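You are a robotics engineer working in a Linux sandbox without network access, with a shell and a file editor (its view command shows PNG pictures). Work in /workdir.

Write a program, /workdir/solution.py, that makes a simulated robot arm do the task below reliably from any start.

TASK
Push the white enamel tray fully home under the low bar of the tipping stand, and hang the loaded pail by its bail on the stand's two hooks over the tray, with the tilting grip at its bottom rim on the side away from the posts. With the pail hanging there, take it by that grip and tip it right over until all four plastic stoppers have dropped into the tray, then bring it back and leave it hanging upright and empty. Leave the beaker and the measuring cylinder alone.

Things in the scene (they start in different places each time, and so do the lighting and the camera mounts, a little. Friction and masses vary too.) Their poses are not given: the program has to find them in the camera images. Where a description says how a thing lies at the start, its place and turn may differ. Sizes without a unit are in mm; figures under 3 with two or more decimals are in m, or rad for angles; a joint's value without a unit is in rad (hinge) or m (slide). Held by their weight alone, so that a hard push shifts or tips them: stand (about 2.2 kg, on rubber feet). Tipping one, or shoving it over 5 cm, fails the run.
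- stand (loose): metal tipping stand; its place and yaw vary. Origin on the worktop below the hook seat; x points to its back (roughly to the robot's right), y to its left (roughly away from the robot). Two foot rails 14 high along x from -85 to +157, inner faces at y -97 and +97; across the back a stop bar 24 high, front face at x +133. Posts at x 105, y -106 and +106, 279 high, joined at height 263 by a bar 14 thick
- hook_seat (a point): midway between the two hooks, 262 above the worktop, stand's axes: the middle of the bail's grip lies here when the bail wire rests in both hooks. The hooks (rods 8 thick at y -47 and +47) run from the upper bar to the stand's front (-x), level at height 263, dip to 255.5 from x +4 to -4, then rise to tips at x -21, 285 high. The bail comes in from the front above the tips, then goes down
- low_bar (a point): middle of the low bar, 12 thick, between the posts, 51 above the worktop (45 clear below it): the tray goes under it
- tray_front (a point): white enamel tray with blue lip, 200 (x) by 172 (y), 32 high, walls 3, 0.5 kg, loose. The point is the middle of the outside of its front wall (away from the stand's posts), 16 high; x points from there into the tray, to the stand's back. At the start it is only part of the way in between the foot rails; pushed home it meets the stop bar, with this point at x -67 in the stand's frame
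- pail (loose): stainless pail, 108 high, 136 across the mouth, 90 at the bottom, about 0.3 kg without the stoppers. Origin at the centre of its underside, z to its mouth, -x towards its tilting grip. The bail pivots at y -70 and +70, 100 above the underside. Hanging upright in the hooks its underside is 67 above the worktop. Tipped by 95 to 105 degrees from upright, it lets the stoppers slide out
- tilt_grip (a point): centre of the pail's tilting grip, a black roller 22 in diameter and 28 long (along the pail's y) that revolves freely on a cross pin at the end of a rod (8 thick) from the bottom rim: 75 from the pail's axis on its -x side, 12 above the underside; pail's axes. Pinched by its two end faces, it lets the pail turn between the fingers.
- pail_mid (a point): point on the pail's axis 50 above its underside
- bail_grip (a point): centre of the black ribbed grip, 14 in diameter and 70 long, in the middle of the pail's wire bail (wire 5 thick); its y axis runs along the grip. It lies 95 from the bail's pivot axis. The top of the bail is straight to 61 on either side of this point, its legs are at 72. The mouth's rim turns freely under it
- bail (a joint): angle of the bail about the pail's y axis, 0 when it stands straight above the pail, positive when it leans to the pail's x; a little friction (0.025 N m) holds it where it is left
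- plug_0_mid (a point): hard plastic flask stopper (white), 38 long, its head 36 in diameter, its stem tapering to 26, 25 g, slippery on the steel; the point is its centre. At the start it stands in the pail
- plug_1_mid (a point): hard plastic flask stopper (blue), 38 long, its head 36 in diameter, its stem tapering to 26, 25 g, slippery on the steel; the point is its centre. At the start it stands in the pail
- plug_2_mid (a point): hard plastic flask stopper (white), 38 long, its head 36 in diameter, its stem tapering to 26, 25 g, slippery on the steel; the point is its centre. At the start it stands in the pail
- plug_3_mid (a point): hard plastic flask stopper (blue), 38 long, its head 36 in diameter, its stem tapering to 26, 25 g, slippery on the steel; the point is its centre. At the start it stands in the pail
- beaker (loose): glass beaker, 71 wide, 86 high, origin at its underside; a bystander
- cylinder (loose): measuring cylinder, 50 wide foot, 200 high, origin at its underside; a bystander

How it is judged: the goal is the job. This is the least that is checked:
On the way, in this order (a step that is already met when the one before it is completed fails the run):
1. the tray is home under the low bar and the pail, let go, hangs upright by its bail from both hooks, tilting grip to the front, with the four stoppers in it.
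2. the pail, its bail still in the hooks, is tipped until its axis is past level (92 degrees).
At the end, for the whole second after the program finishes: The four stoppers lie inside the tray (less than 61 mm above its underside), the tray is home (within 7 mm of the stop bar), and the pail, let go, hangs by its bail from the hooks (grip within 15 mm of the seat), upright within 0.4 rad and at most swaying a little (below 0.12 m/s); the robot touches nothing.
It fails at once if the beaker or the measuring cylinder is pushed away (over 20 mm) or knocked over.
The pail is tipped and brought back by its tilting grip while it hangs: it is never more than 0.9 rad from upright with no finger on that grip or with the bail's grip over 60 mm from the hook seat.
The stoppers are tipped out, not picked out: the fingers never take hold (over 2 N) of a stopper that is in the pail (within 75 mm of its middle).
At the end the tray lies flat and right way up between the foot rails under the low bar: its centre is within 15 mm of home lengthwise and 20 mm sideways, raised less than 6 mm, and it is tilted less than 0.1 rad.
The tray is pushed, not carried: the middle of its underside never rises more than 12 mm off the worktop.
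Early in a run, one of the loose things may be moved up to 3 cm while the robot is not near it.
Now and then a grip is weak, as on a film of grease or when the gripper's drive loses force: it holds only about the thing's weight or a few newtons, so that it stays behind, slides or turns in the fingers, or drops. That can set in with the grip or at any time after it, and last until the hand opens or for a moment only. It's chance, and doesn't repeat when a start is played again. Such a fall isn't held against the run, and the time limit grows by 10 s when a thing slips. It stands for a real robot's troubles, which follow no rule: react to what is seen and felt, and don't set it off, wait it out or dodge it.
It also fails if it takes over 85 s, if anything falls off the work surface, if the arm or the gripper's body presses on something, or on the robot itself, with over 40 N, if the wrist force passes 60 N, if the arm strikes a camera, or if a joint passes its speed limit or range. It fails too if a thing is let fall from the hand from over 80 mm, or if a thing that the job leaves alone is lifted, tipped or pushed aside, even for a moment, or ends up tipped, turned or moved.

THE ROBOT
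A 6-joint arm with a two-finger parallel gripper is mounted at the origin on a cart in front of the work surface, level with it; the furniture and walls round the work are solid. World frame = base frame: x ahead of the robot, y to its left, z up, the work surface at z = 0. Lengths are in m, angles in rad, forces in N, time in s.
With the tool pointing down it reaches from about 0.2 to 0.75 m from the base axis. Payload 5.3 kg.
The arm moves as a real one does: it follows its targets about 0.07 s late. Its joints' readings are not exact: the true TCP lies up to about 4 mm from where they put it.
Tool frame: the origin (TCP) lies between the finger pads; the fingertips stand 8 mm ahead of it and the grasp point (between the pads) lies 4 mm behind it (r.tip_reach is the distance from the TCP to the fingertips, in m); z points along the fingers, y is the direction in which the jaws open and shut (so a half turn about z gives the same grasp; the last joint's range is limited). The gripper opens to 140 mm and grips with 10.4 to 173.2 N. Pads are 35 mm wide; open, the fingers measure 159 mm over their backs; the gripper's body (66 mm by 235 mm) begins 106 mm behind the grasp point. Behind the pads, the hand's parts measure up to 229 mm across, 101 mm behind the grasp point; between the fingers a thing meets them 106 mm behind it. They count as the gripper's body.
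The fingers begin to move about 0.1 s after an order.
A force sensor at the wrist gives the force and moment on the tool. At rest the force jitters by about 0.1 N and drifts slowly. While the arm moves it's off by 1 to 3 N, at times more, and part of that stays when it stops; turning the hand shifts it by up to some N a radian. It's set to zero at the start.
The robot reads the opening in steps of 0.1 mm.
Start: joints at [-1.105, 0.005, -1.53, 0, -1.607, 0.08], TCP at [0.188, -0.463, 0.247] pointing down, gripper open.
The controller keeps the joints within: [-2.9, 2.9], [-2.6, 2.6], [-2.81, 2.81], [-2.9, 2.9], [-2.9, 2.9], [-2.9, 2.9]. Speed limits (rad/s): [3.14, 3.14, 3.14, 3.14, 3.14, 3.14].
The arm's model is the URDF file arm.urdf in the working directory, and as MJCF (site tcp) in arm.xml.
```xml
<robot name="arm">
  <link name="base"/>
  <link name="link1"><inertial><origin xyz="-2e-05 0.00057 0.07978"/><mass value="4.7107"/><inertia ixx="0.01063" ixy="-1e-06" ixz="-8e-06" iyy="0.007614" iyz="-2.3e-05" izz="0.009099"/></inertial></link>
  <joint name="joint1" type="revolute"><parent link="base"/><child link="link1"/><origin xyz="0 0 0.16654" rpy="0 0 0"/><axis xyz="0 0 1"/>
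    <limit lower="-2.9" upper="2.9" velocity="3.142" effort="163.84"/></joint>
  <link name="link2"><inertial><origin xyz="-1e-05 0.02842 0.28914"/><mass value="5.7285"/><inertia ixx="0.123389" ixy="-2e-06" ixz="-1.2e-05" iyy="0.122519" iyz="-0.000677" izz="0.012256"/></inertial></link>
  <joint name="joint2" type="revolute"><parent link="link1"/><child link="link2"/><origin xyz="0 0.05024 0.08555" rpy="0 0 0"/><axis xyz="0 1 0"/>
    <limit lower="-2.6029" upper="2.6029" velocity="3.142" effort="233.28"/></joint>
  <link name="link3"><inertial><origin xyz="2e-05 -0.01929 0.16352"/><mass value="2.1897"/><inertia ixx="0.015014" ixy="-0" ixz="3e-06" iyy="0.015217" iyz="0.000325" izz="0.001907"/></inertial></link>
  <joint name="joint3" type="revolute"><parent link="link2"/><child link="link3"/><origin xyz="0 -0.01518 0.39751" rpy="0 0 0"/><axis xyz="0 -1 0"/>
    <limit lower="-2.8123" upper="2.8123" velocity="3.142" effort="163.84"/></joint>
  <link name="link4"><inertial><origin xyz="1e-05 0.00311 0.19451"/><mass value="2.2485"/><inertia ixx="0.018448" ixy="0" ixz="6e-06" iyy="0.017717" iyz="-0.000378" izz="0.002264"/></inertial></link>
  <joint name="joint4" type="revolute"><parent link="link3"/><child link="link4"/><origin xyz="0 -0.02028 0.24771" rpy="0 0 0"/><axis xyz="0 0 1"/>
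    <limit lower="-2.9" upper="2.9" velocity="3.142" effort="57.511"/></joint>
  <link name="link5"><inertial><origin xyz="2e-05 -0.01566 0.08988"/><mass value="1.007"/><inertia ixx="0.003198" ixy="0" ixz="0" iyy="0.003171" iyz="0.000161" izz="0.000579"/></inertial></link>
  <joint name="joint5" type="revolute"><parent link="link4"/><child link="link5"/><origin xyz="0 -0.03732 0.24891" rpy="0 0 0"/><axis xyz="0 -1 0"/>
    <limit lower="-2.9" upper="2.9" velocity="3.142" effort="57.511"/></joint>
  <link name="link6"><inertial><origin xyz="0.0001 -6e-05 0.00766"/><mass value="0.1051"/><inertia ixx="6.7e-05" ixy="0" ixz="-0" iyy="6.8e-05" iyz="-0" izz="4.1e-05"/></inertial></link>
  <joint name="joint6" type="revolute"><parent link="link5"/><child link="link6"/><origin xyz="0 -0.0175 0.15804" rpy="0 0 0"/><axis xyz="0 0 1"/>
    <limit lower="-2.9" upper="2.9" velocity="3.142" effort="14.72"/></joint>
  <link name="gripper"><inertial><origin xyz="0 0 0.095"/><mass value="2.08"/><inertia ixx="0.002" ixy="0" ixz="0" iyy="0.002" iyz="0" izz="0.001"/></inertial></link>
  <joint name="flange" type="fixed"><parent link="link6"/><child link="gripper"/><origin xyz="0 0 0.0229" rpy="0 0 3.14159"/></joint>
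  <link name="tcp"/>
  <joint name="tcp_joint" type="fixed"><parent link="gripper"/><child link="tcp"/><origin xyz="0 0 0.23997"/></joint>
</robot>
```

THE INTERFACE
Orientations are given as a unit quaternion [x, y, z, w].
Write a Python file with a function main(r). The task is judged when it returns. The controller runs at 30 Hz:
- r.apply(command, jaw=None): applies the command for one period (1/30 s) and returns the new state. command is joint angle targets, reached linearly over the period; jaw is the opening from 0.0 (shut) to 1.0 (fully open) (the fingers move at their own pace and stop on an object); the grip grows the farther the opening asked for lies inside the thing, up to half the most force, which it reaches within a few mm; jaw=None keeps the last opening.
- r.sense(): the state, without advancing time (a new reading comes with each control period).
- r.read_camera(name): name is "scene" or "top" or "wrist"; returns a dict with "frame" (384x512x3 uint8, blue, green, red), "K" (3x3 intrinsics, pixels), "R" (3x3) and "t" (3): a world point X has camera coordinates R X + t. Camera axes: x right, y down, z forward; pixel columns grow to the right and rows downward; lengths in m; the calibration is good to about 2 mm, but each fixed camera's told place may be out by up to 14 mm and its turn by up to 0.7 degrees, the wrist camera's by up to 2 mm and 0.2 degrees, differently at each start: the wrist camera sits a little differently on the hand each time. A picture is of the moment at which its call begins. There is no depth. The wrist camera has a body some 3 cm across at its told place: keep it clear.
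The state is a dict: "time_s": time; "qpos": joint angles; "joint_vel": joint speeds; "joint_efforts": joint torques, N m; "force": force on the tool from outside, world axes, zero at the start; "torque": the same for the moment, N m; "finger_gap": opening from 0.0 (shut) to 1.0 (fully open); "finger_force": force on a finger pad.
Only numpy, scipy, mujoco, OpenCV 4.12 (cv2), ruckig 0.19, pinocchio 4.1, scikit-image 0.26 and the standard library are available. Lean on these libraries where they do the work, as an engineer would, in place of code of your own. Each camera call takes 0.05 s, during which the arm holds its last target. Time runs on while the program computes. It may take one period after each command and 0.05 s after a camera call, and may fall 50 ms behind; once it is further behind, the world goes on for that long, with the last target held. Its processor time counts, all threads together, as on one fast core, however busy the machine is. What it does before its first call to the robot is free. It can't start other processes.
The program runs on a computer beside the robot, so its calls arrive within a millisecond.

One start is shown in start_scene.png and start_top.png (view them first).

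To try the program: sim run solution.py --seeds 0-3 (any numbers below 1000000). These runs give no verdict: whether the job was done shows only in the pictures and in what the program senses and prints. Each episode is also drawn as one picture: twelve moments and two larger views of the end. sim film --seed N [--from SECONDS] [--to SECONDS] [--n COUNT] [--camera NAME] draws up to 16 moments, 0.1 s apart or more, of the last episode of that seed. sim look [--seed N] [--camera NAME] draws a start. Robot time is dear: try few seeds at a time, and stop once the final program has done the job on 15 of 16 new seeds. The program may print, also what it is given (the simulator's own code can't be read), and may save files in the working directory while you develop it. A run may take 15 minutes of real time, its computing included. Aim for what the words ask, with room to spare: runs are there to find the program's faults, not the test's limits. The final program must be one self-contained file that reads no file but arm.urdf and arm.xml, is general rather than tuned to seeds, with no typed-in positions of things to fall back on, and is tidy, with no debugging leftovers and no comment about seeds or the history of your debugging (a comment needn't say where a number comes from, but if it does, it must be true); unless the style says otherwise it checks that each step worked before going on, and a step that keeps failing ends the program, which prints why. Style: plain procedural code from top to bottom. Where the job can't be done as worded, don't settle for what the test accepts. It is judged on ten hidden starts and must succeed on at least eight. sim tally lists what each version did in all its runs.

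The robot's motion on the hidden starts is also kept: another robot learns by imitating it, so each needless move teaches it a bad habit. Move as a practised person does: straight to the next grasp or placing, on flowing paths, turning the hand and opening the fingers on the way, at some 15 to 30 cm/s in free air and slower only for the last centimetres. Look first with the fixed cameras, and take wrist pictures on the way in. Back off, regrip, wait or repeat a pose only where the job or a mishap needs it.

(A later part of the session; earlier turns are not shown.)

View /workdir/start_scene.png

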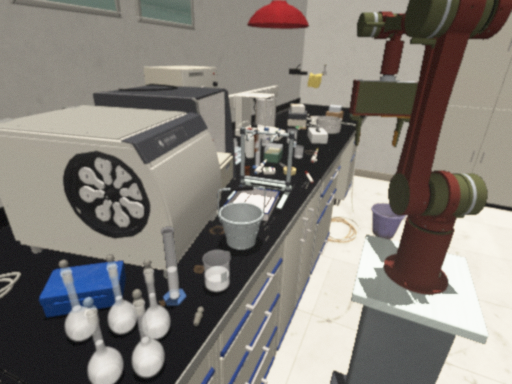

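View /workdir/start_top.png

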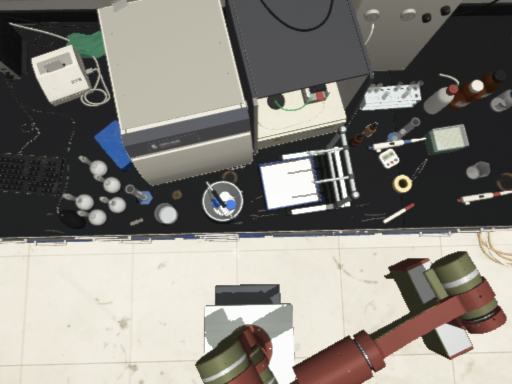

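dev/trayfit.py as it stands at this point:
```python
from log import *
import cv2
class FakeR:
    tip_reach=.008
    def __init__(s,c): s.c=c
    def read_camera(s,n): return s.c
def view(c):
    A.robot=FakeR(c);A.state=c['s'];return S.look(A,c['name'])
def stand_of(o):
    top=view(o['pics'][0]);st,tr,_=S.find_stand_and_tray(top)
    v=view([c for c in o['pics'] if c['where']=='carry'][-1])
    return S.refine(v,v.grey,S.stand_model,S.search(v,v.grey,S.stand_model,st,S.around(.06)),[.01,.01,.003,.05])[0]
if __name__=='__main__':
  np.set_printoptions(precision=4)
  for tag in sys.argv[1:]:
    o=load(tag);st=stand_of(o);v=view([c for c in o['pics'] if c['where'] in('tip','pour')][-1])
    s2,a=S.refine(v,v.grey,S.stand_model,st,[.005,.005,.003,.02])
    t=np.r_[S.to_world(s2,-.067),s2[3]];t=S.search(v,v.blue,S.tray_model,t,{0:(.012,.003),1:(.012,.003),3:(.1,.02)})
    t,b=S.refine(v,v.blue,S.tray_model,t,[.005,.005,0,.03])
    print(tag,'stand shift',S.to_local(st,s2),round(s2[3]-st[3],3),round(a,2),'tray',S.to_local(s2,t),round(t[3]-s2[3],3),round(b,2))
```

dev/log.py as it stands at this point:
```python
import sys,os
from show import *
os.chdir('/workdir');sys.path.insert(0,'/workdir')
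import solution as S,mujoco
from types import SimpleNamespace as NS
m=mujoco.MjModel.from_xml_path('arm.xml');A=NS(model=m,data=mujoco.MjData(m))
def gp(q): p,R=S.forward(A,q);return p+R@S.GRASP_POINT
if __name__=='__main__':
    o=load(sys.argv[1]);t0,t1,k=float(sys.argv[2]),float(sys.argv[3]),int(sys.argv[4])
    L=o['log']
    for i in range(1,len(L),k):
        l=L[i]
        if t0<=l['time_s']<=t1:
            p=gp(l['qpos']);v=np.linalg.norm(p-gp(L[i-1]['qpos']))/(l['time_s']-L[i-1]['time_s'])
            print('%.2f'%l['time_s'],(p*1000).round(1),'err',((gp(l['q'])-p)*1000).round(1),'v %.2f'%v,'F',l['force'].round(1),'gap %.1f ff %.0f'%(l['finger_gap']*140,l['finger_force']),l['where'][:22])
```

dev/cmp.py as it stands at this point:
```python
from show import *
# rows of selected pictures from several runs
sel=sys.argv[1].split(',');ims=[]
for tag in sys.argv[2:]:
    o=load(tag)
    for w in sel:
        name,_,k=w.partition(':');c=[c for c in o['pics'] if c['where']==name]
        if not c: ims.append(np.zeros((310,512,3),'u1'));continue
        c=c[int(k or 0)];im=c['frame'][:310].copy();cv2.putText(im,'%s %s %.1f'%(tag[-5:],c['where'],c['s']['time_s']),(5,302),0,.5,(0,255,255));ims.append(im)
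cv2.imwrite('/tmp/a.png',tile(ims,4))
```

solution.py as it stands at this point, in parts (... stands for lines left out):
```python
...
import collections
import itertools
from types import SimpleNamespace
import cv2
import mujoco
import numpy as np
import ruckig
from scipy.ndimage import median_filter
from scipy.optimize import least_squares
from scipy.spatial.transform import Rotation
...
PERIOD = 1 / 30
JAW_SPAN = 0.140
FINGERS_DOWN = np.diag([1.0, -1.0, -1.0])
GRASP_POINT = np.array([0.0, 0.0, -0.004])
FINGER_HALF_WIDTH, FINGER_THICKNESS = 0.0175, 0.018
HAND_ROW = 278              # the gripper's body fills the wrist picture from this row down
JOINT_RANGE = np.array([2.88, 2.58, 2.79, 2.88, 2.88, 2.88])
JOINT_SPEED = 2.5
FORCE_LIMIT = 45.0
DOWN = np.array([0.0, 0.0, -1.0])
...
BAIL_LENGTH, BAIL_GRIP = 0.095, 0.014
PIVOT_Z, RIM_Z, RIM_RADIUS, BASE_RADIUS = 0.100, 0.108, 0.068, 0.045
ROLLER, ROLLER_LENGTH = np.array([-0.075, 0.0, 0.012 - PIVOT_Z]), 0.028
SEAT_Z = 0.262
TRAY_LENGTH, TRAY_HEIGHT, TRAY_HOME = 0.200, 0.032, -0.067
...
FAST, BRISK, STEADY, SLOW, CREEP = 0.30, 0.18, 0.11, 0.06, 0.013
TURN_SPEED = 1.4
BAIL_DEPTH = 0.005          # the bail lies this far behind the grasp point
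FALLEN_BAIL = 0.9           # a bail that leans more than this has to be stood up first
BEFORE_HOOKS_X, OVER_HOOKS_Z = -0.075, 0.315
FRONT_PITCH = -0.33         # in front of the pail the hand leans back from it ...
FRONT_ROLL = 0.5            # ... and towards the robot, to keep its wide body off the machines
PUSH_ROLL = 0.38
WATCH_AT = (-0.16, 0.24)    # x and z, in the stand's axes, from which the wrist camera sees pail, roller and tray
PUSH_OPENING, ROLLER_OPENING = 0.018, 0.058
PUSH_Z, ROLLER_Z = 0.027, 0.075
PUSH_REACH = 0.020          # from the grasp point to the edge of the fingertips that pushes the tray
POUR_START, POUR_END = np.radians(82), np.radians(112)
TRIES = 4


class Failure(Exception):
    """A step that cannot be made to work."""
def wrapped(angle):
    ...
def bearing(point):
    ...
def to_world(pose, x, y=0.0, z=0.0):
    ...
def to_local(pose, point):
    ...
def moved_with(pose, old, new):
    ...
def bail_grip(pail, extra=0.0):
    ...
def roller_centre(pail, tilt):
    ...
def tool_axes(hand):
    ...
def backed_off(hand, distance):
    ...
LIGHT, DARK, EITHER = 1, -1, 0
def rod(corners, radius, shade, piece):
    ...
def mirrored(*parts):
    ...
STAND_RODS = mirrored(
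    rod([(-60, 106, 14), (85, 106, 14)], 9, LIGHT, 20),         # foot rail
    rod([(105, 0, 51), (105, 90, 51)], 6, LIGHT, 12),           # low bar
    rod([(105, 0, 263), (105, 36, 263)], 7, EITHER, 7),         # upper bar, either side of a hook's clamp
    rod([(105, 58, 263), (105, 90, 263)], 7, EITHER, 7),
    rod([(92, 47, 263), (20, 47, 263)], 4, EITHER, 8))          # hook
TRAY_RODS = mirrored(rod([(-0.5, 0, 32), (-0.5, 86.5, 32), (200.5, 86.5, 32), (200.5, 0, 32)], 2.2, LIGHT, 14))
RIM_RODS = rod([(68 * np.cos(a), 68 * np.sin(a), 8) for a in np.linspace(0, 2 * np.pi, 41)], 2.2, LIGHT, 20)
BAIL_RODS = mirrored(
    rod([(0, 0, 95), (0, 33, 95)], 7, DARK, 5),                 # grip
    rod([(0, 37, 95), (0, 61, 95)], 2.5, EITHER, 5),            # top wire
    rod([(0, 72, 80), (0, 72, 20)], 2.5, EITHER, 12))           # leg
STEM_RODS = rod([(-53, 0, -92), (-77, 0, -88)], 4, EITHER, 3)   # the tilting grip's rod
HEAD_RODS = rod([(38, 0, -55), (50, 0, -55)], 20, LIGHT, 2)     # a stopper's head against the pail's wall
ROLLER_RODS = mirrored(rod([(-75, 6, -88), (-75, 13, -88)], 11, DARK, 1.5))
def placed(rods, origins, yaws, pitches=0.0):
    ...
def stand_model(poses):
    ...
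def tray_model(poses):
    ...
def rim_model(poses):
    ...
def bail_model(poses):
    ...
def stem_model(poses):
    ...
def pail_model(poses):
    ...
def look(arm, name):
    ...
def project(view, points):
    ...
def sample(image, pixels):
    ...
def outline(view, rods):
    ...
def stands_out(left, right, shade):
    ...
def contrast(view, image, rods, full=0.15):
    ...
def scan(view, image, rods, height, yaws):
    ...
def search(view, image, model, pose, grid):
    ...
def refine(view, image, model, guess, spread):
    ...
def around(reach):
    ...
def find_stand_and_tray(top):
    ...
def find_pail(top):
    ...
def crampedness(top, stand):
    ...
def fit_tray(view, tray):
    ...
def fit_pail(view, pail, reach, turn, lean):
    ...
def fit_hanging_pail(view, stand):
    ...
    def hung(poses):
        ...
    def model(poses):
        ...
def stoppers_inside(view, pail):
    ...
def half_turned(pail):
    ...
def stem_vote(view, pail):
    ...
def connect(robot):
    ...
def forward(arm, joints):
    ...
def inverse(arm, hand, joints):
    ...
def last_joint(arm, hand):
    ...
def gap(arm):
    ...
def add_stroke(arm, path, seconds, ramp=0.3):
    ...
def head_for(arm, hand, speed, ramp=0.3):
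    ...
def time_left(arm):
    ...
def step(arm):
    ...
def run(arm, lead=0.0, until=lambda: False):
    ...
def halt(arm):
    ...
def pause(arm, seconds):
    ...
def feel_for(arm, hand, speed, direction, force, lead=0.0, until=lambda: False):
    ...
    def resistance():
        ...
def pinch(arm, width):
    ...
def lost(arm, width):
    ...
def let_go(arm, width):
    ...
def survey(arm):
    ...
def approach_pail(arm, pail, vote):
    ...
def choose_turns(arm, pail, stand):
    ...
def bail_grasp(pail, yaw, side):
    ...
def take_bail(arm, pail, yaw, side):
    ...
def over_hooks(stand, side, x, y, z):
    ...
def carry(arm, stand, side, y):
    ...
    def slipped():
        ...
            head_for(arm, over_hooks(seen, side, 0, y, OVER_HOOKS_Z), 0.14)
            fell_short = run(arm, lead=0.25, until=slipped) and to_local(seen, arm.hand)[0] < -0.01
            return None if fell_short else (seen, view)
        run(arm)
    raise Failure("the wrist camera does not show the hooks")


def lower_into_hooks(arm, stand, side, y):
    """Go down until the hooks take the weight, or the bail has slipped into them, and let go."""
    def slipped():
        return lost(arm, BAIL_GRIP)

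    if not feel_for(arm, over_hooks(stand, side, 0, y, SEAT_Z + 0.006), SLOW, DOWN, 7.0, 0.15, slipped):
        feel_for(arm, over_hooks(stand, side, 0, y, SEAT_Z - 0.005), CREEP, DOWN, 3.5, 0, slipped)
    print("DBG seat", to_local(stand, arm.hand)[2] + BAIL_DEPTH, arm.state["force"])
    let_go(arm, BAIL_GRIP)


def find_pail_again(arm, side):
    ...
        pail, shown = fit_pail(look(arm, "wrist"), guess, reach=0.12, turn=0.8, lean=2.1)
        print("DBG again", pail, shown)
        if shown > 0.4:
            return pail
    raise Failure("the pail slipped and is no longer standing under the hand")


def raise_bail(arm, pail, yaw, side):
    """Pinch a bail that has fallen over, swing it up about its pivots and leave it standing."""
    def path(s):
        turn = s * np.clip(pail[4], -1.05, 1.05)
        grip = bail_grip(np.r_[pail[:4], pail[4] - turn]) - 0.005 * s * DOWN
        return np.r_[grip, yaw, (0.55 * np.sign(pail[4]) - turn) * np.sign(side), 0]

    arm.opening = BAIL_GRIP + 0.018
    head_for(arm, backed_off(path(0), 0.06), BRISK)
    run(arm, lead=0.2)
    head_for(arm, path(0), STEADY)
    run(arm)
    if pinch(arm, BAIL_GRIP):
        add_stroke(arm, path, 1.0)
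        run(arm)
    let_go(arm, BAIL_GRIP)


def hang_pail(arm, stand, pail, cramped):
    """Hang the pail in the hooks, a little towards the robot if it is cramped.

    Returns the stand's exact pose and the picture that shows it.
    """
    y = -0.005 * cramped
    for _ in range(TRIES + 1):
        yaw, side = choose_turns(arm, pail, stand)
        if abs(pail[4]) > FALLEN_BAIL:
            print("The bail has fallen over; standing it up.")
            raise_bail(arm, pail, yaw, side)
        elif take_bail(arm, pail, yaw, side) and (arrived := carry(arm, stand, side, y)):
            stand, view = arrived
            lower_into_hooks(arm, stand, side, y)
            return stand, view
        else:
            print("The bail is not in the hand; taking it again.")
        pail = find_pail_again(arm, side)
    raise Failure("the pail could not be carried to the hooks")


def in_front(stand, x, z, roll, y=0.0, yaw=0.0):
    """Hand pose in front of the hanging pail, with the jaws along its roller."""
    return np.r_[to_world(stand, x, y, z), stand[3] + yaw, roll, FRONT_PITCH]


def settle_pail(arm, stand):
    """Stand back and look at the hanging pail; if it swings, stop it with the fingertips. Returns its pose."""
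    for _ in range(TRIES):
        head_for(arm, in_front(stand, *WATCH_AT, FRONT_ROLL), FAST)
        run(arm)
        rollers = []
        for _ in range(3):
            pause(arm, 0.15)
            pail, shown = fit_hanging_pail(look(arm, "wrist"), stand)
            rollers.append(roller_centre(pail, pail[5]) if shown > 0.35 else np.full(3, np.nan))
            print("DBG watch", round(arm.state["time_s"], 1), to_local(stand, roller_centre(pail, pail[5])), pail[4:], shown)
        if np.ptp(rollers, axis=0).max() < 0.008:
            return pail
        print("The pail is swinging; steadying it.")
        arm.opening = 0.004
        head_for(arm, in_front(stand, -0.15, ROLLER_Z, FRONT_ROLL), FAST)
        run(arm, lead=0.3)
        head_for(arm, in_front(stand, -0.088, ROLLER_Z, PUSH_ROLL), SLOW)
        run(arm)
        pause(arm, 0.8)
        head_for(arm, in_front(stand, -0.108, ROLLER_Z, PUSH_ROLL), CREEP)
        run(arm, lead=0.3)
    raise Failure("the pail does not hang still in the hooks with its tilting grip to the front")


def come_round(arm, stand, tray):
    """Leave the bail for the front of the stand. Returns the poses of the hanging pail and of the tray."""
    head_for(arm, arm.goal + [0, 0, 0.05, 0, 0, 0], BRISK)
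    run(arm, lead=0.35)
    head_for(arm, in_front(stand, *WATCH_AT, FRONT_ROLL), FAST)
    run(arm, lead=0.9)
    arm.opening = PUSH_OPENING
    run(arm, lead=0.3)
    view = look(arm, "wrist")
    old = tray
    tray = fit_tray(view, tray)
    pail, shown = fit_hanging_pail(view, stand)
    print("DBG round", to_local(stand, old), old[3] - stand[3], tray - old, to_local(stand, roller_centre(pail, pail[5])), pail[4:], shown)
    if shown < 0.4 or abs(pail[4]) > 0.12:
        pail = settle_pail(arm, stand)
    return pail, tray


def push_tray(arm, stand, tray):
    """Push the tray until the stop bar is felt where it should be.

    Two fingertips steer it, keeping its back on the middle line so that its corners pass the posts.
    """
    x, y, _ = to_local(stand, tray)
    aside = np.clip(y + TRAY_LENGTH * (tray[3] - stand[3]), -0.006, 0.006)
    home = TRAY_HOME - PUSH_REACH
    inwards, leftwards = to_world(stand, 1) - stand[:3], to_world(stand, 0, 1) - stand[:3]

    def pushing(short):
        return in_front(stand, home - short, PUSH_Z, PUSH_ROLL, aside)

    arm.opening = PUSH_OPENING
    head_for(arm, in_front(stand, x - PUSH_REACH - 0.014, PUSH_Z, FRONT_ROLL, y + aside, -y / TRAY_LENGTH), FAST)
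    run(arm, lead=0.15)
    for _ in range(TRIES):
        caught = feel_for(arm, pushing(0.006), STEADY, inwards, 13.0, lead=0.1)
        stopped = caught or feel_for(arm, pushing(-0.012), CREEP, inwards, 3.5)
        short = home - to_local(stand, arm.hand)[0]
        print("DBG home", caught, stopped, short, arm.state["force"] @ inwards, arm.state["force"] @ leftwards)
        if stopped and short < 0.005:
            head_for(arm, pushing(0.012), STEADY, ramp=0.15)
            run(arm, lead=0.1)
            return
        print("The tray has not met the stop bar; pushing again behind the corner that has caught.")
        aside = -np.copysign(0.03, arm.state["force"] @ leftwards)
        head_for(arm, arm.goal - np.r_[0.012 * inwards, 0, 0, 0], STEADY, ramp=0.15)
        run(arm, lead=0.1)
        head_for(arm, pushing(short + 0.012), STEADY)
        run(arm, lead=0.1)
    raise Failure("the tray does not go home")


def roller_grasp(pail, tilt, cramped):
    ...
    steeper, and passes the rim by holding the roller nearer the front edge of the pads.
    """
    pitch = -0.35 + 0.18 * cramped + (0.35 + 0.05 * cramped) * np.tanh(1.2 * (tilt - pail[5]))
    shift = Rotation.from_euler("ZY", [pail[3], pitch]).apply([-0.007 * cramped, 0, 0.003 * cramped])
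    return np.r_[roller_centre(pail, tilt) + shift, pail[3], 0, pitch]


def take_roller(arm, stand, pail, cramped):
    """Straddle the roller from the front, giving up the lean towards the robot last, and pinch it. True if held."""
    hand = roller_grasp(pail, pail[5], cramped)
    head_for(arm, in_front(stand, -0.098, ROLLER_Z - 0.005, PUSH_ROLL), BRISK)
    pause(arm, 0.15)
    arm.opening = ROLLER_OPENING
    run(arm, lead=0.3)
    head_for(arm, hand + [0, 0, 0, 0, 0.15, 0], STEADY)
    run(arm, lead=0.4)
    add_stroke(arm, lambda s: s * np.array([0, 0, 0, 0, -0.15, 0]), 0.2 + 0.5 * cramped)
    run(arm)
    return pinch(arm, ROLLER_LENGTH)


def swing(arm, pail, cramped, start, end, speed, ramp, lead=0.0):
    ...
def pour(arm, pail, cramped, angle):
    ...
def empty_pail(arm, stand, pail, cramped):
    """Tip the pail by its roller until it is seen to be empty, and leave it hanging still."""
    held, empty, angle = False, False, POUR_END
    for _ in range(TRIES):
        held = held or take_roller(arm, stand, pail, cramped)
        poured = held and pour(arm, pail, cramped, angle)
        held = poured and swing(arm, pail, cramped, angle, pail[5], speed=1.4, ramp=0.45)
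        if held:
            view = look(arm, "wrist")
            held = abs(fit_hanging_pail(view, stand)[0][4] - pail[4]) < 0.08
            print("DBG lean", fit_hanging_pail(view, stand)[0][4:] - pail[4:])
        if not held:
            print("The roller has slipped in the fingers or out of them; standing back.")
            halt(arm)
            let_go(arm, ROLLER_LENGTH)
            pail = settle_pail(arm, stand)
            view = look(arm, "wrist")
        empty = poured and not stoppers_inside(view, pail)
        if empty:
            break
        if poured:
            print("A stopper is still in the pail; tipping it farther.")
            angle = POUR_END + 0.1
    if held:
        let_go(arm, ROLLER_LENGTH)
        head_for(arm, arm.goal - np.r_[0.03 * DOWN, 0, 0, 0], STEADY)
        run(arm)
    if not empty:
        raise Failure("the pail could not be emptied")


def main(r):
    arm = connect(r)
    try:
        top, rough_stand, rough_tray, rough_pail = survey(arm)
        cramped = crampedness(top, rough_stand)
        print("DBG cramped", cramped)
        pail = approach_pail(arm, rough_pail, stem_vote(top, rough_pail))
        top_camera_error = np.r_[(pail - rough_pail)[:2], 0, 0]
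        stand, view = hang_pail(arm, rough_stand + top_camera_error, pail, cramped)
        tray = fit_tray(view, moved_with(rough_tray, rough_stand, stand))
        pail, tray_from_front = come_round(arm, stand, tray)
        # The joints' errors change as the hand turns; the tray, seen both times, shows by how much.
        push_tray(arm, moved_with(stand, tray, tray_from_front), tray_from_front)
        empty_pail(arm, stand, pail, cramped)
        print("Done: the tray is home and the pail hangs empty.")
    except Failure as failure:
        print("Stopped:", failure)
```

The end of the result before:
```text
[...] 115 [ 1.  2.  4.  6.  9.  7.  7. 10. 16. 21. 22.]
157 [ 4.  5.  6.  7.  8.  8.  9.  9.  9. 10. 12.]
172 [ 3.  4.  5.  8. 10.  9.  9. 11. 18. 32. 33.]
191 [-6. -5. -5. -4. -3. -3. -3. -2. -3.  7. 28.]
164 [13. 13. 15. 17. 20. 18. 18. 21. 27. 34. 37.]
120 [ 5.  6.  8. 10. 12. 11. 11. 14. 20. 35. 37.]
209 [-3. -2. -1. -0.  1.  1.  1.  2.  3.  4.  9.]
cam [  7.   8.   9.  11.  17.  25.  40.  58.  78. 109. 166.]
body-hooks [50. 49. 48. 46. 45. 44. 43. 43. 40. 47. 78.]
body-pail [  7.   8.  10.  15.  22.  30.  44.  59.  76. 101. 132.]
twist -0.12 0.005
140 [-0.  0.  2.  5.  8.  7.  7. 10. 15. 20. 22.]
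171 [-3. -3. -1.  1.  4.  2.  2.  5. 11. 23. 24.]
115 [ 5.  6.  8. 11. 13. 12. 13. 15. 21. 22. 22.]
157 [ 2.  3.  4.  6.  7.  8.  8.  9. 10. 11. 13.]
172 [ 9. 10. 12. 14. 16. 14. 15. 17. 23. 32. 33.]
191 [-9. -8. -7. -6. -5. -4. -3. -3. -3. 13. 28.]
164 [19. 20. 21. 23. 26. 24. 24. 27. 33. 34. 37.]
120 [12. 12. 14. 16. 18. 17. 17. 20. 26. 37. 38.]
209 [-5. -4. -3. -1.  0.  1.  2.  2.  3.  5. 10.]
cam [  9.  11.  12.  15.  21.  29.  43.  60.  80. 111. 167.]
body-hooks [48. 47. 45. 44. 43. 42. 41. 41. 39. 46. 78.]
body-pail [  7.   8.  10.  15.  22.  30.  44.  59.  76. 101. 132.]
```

```bash
cd /workdir && sed -i 's/^PUSH_REACH = 0.020 /PUSH_REACH = 0.017 /; s/x - PUSH_REACH - 0.014/x - PUSH_REACH - 0.016/' solution.py && cd dev && cat > ev.py <<'E'
# end-state check from the recording: tray against the stand in the pour picture, sway, forces per stage
from trayfit import *
np.set_printoptions(precision=1,suppress=True)
for tag in sys.argv[1:]:
    o=load(tag);st=stand_of(o);out=[tag]
    cs=[c for c in o['pics'] if c['where']=='pour']
    if cs:
        v=view(cs[-1]);s2,a=S.refine(v,v.grey,S.stand_model,S.search(v,v.grey,S.stand_model,st,S.around(.016)),[.005,.005,.003,.02])
        t=np.r_[S.to_world(s2,-.069),s2[3]];t=S.search(v,v.blue,S.tray_model,t,{0:(.012,.003),1:(.012,.003),3:(.06,.02)})
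        t,b=S.refine(v,v.blue,S.tray_model,t,[.005,.005,0,.03])
        out+=['stand',1e3*S.to_local(st,s2)[:2],'tray',1e3*S.to_local(s2,t)[:2],round(t[3]-s2[3],3),'(%.2f)'%b]
    E=[S.fit_hanging_pail(view(c),st)[0] for c in o['pics'][-5:] if c['name']=='wrist']
    out+=['pivot x',np.array([1e3*S.to_local(st,p)[0] for p in E])]
    F={}
    for l in o['log']:
        w=[k for k in l['where'].split('/') if k in('take_bail','carry','lower_into_hooks','come_round','push_tray','take_roller','swing','raise_bail','settle_pail')]
        if w:F[w[-1][:9]]=max(F.get(w[-1][:9],0),round(float(np.linalg.norm(l['force']))))
    print(*out,F)
E
python3 ev.py 23043994439 23044120867; python3 log.py 23044120867 11.3 15.3 3; python3 cmp.py come_round,pour,empty_pail:-1,main:1 23043994439 23044120867
```

View /tmp/a.png

```text
23043994439 stand [1.8 3. ] tray [-69.5  -0.8] 0.002 (0.48) pivot x [4.4 4.7 4.6 4.5 4.5] {'take_bail': 3, 'carry': 7, 'lower_int': 6, 'come_roun': 4, 'push_tray': 16, 'take_roll': 2, 'swing': 4}
23044120867 stand [-15.7   2.2] tray [-63.1   0. ] -0.007 (0.44) pivot x [2.2 2.7 2.2 2.5 3. ] {'take_bail': 4, 'carry': 7, 'lower_int': 6, 'come_roun': 4, 'push_tray': 12, 'take_roll': 3, 'swing': 4}
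11.38 [534.7 -45.5 153. ] err [  1.1   0.5 -23. ] v 0.30 F [-1.3 -0.1 -1. ] gap 18.0 ff 0 push_tray/run/step
11.47 [536.8 -44.2 123.1] err [  0.8   0.8 -22.9] v 0.30 F [ 0.5  0.1 -0.4] gap 18.0 ff 0 push_tray/run/step
11.57 [539.  -42.9  93.3] err [  0.4   1.2 -22.3] v 0.30 F [ 0.2 -0.  -0.8] gap 18.0 ff 0 push_tray/run/step
11.68 [540.8 -41.9  65.8] err [  0.    1.5 -18.2] v 0.26 F [ 0.6  0.7 -2.6] gap 18.0 ff 0 push_tray/run/step
11.78 [542.  -41.1  45.7] err [ -0.3   1.6 -11.8] v 0.17 F [-0.5  0.5 -3. ] gap 18.0 ff 0 push_tray/run/step
11.88 [542.8 -40.4  35.5] err [-0.8  0.9 -6.1] v 0.07 F [-0.6 -0.  -1.5] gap 18.0 ff 0 push_tray/feel_for/run
11.97 [543.5 -39.8  32.5] err [-1.1 -3.4 -3.4] v 0.02 F [-0.3  1.9 -0.1] gap 18.0 ff 0 push_tray/feel_for/run
12.07 [541.9 -46.   29.5] err [ 1.7 -6.  -0.3] v 0.09 F [-2.   0.7 -1.4] gap 18.0 ff 0 push_tray/feel_for/run
12.18 [542.4 -55.   28.1] err [ 2.7 -7.9  1.1] v 0.10 F [-1.2  0.2  0.2] gap 18.0 ff 0 push_tray/feel_for/run
12.28 [544.9 -64.4  28.3] err [ 1.6 -9.4  0.8] v 0.10 F [-1.3  2.2 -0.5] gap 18.0 ff 1 push_tray/feel_for/run
12.38 [547.5 -74.4  28.6] err [  0.4 -10.3   0.6] v 0.11 F [ 0.1  2.1 -0.5] gap 18.0 ff 1 push_tray/feel_for/run
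12.47 [549.  -85.3  28.6] err [  0.4 -10.3   0.5] v 0.11 F [-0.6  2.3 -0.1] gap 18.0 ff 1 push_tray/feel_for/run
12.57 [550.5 -96.3  28.6] err [ 0.3 -9.9  0.5] v 0.11 F [-1.4  1.7 -0.4] gap 18.0 ff 1 push_tray/feel_for/run
12.68 [ 551.8 -105.9   28.6] err [-0.  -7.3  0.5] v 0.09 F [-0.7  1.3 -1. ] gap 18.0 ff 1 push_tray/feel_for/run
12.78 [ 552.4 -111.3   28.7] err [-0.4 -3.8  0.5] v 0.04 F [-0.2  1.5 -0.2] gap 18.0 ff 1 push_tray/feel_for/run
12.88 [ 552.4 -113.2   28.8] err [-0.2 -2.3  0.3] v 0.01 F [-0.4  2.6 -1.1] gap 18.0 ff 1 push_tray/feel_for/run
12.97 [ 552.3 -114.6   28.9] err [ 0.  -2.   0.3] v 0.01 F [-0.7  2.2 -0.9] gap 18.0 ff 1 push_tray/feel_for/run
13.07 [ 552.4 -116.3   28.9] err [ 0.2 -1.6  0.2] v 0.02 F [-0.5  2.1 -1.1] gap 18.0 ff 1 push_tray/feel_for/run
13.18 [ 552.4 -118.1   28.9] err [ 0.4 -1.1  0.2] v 0.02 F [-0.4  2.1 -1.1] gap 18.0 ff 1 push_tray/feel_for/run
13.28 [ 552.4 -119.8   28.9] err [ 0.7 -0.6  0.2] v 0.02 F [-0.4  2.5 -1.3] gap 18.0 ff 1 push_tray/feel_for/run
13.38 [ 552.3 -121.4   28.9] err [ 1.  -0.3  0.3] v 0.02 F [-0.3  2.5 -0.4] gap 18.0 ff 1 push_tray/feel_for/run
13.47 [ 552.2 -122.9   28.9] err [ 1.3 -0.1  0.3] v 0.01 F [-0.4  3.  -0.3] gap 18.0 ff 1 push_tray/feel_for/run
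13.57 [ 552.2 -123.8   28.8] err [ 1.5 -0.1  0.4] v 0.00 F [-3.7 11.   3.6] gap 18.0 ff 6 push_tray/feel_for/pau
13.68 [ 552.2 -123.7   28.8] err [1.4 0.4 0.4] v 0.00 F [-4.3 10.   3.7] gap 18.0 ff 5 push_tray/run/step
13.78 [ 552.4 -123.    28.7] err [0.2 5.  0.4] v 0.02 F [-1.3 -2.  -0.8] gap 18.0 ff 0 push_tray/run/step
13.88 [ 554.5 -115.9   29.3] err [-3.3  5.  -0.2] v 0.09 F [0.5 0.8 0.4] gap 18.0 ff 0 push_tray/run/step
13.97 [ 553.6 -111.1   29.1] err [-2.8  1.8  0.2] v 0.04 F [-0.6  1.1 -0.3] gap 18.0 ff 0 empty_pail/take_roller
14.07 [ 551.9 -110.3   29.5] err [-1.7  0.9  2.7] v 0.02 F [-0.2  0.4 -1.2] gap 18.0 ff 0 empty_pail/take_roller
14.18 [ 550.4 -111.7   34.6] err [-1.7  1.7  5.8] v 0.07 F [ 0.7 -0.3 -0.5] gap 21.4 ff 0 empty_pail/take_roller
14.28 [ 545.4 -111.1   41.6] err [ 1.1  0.4 10.4] v 0.09 F [-1.2  0.5 -1.5] gap 45.7 ff 0 empty_pail/take_roller
14.38 [ 542.2 -110.1   52.1] err [ 2.2 -1.3 11.1] v 0.12 F [-0.7  0.5  0.1] gap 56.5 ff 0 empty_pail/take_roller
14.47 [ 540.9 -110.2   62.6] err [ 2.4 -2.6  7.7] v 0.09 F [-1.3  0.1  0.9] gap 57.8 ff 0 empty_pail/take_roller
14.57 [ 541.1 -112.3   70.1] err [ 2.8 -4.4  2.7] v 0.08 F [-1.8  0.6  0.7] gap 58.0 ff 0 empty_pail/take_roller
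14.68 [ 543.2 -117.2   74.4] err [ 2.4 -6.  -0.6] v 0.07 F [-1.3  0.6 -0.2] gap 58.0 ff 0 empty_pail/take_roller
14.78 [ 545.3 -123.8   76.3] err [ 2.1 -6.5 -1.4] v 0.07 F [-0.  -0.1 -0.4] gap 58.0 ff 0 empty_pail/take_roller
14.88 [ 547.4 -130.4   77.7] err [ 1.4 -5.2 -2. ] v 0.06 F [-0.7 -0.6  1.1] gap 58.0 ff 0 empty_pail/take_roller
14.97 [ 548.6 -134.6   78.4] err [ 0.7 -3.  -2.3] v 0.03 F [ 0.7 -1.2  0.4] gap 58.0 ff 0 empty_pail/take_roller
15.07 [ 548.5 -136.8   78.4] err [ 0.9 -1.  -2.3] v 0.02 F [ 0.1 -0.3  0.2] gap 58.0 ff 0 empty_pail/take_roller
15.18 [ 547.6 -137.6   78. ] err [ 1.8 -0.1 -1.9] v 0.01 F [-0.2  0.   0.5] gap 58.0 ff 0 empty_pail/take_roller
15.28 [ 547.3 -137.2   77.7] err [ 2.1 -0.6 -1.6] v 0.01 F [0.1 0.3 0.4] gap 58.0 ff 0 empty_pail/take_roller
```

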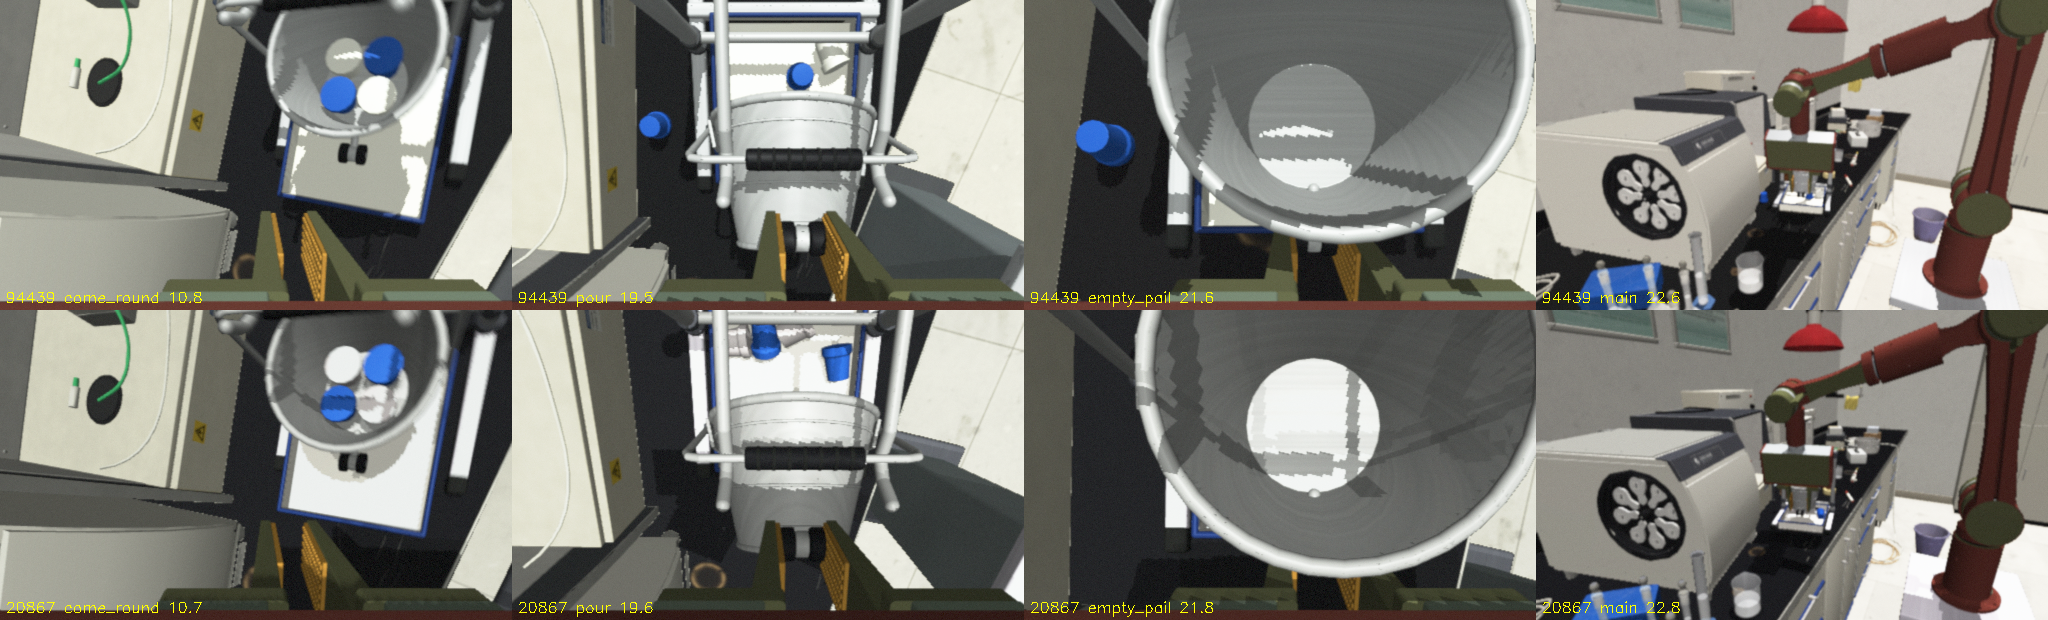

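```bash
cd /workdir && sim film --seed 30 --from 17.5 --to 19.0 --n 16 --camera wrist; cd dev; python3 - <<'E'
from trayfit import *
o=load('23043994439');st=stand_of(o)
for l in o['log'][::3]:
    if 16.3<l['time_s']<19.8:
        p=S.to_local(st,gp(l['qpos']))-[0.003,0,.167];print(round(l['time_s'],2),round(np.degrees(np.arctan2(p[2],-p[0])+np.arctan2(88,75))),l['force'].round(1))
E
```

```text
picture: /workdir/pics/part_4_30.png
16.33 11 [-2.   0.4 -2. ]
16.43 18 [-2.5  0.5 -1.8]
16.53 24 [-2.2  0.7 -1.7]
16.63 31 [-1.1 -0.3 -2.5]
16.73 38 [-1.6 -0.1 -2.3]
16.83 46 [-1.5  0.4 -1.3]
16.93 53 [-1.6  0.7 -1.9]
17.03 60 [-1.8  0.4 -2.6]
17.13 67 [-1.7 -0.1 -2.5]
17.23 73 [-2.1  0.4 -1.7]
17.33 77 [-1.4  0.5 -1.8]
17.43 80 [-0.   0.5 -2.1]
17.53 82 [ 0.4  0.8 -2.2]
17.63 84 [ 0.4  0.9 -2.7]
17.73 86 [ 0.8  1.1 -2.1]
17.83 88 [ 0.9  1.1 -2.4]
17.93 90 [ 0.8  0.9 -2.4]
18.03 92 [ 1.   1.2 -2.2]
18.13 94 [ 1.1  1.2 -2.7]
18.23 96 [ 1.4  0.8 -2.9]
18.33 98 [ 0.7  0.8 -2.6]
18.43 100 [ 0.6  1.1 -2.6]
18.53 102 [ 0.7  0.5 -2.1]
18.63 104 [ 1.   0.8 -1.2]
18.73 106 [ 0.2  1.4 -1.7]
18.83 108 [-0.4  0.1 -2.6]
18.93 110 [ 0.  -0.1 -1.9]
19.03 111 [-0.2  0.2 -2.2]
19.13 111 [-0.6  0.2 -2.1]
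19.23 111 [-0.5  0.2 -2.3]
19.33 111 [-0.6  0.1 -2.2]
19.43 111 [-0.6  0.2 -2.3]
19.58 111 [-0.6  0.3 -2.1]
19.68 111 [-0.6  0.1 -2.2]
19.78 111 [ 0.6 -0.8  1.1]
```

View /workdir/pics/part_4_30.png

```bash
cd /workdir && sim film --seed 30 --from 17.7 --to 19.2 --n 16 --camera scene; sim film --seed 32 --from 17.7 --to 19.2 --n 16 --camera wrist
```

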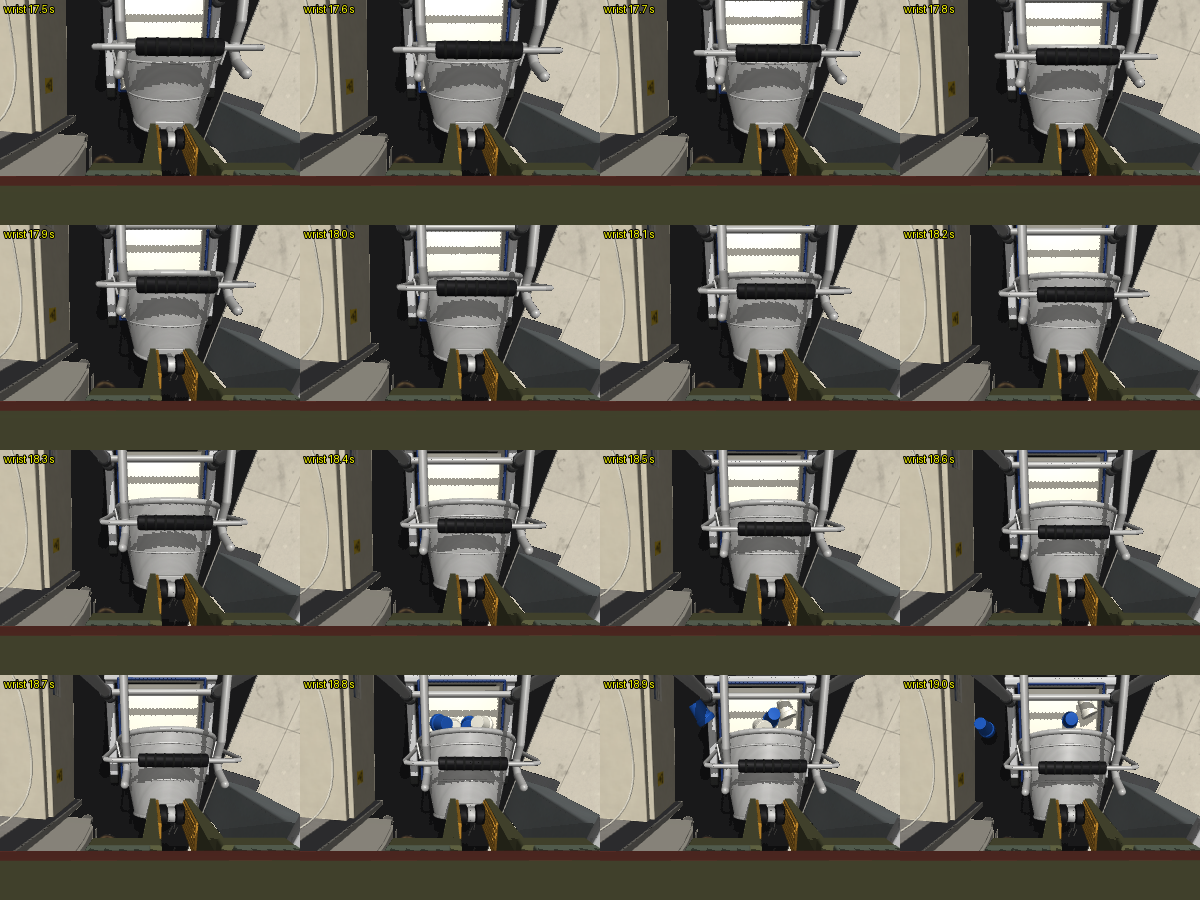

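```text
picture: /workdir/pics/part_5_30.png
picture: /workdir/pics/part_6_32.png
```

View /workdir/pics/part_6_32.png

```bash
cd /workdir && python3 - <<'E'
import cv2,numpy as np
im=cv2.imread('pics/part_5_30.png');print(im.shape)
T=[cv2.resize(im[r*225+85:r*225+135,c*300+130:c*300+185],None,fx=6,fy=6,interpolation=cv2.INTER_CUBIC) for r in range(4) for c in range(4)]
cv2.imwrite('/tmp/a.png',np.vstack([np.hstack(T[i:i+4]) for i in range(0,16,4)]))
E
```

View /tmp/a.png

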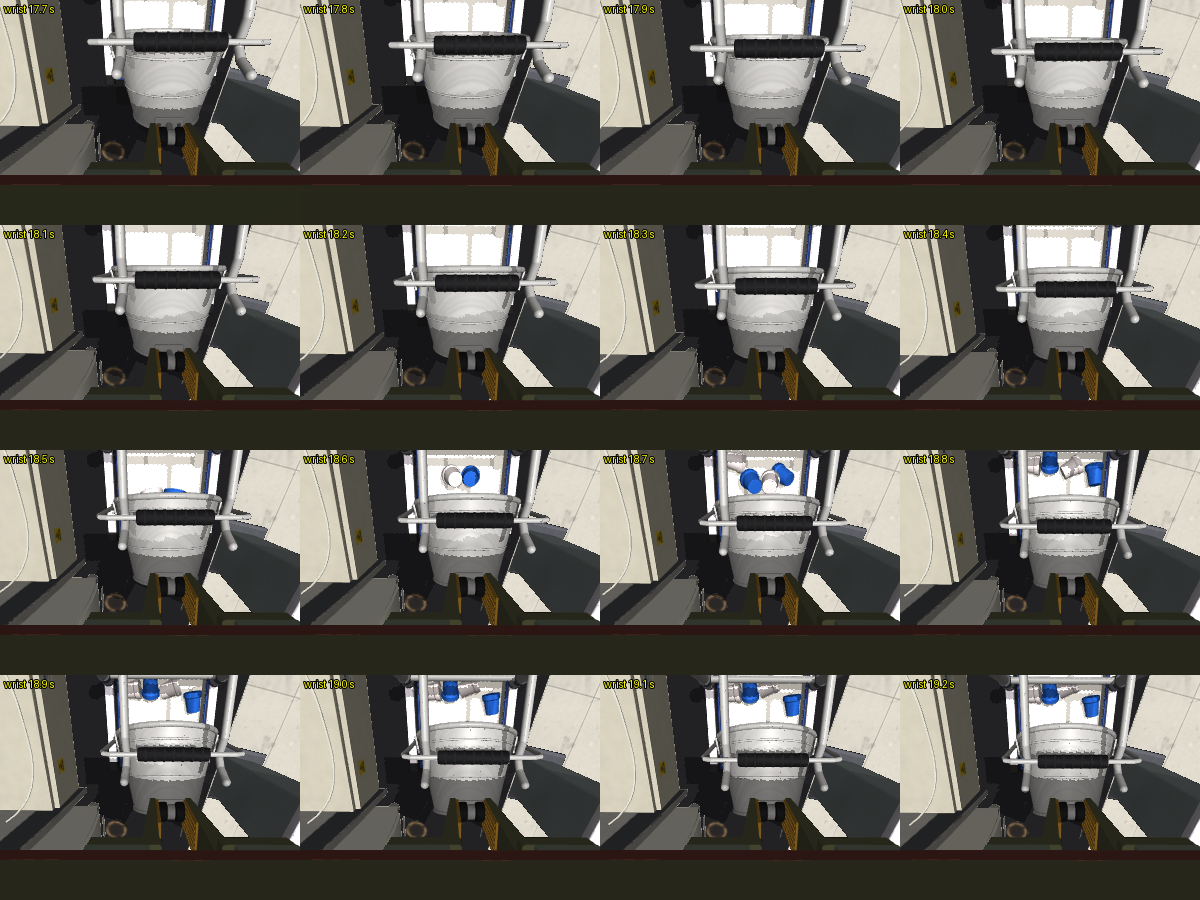

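```text
(900, 1200, 3)
```

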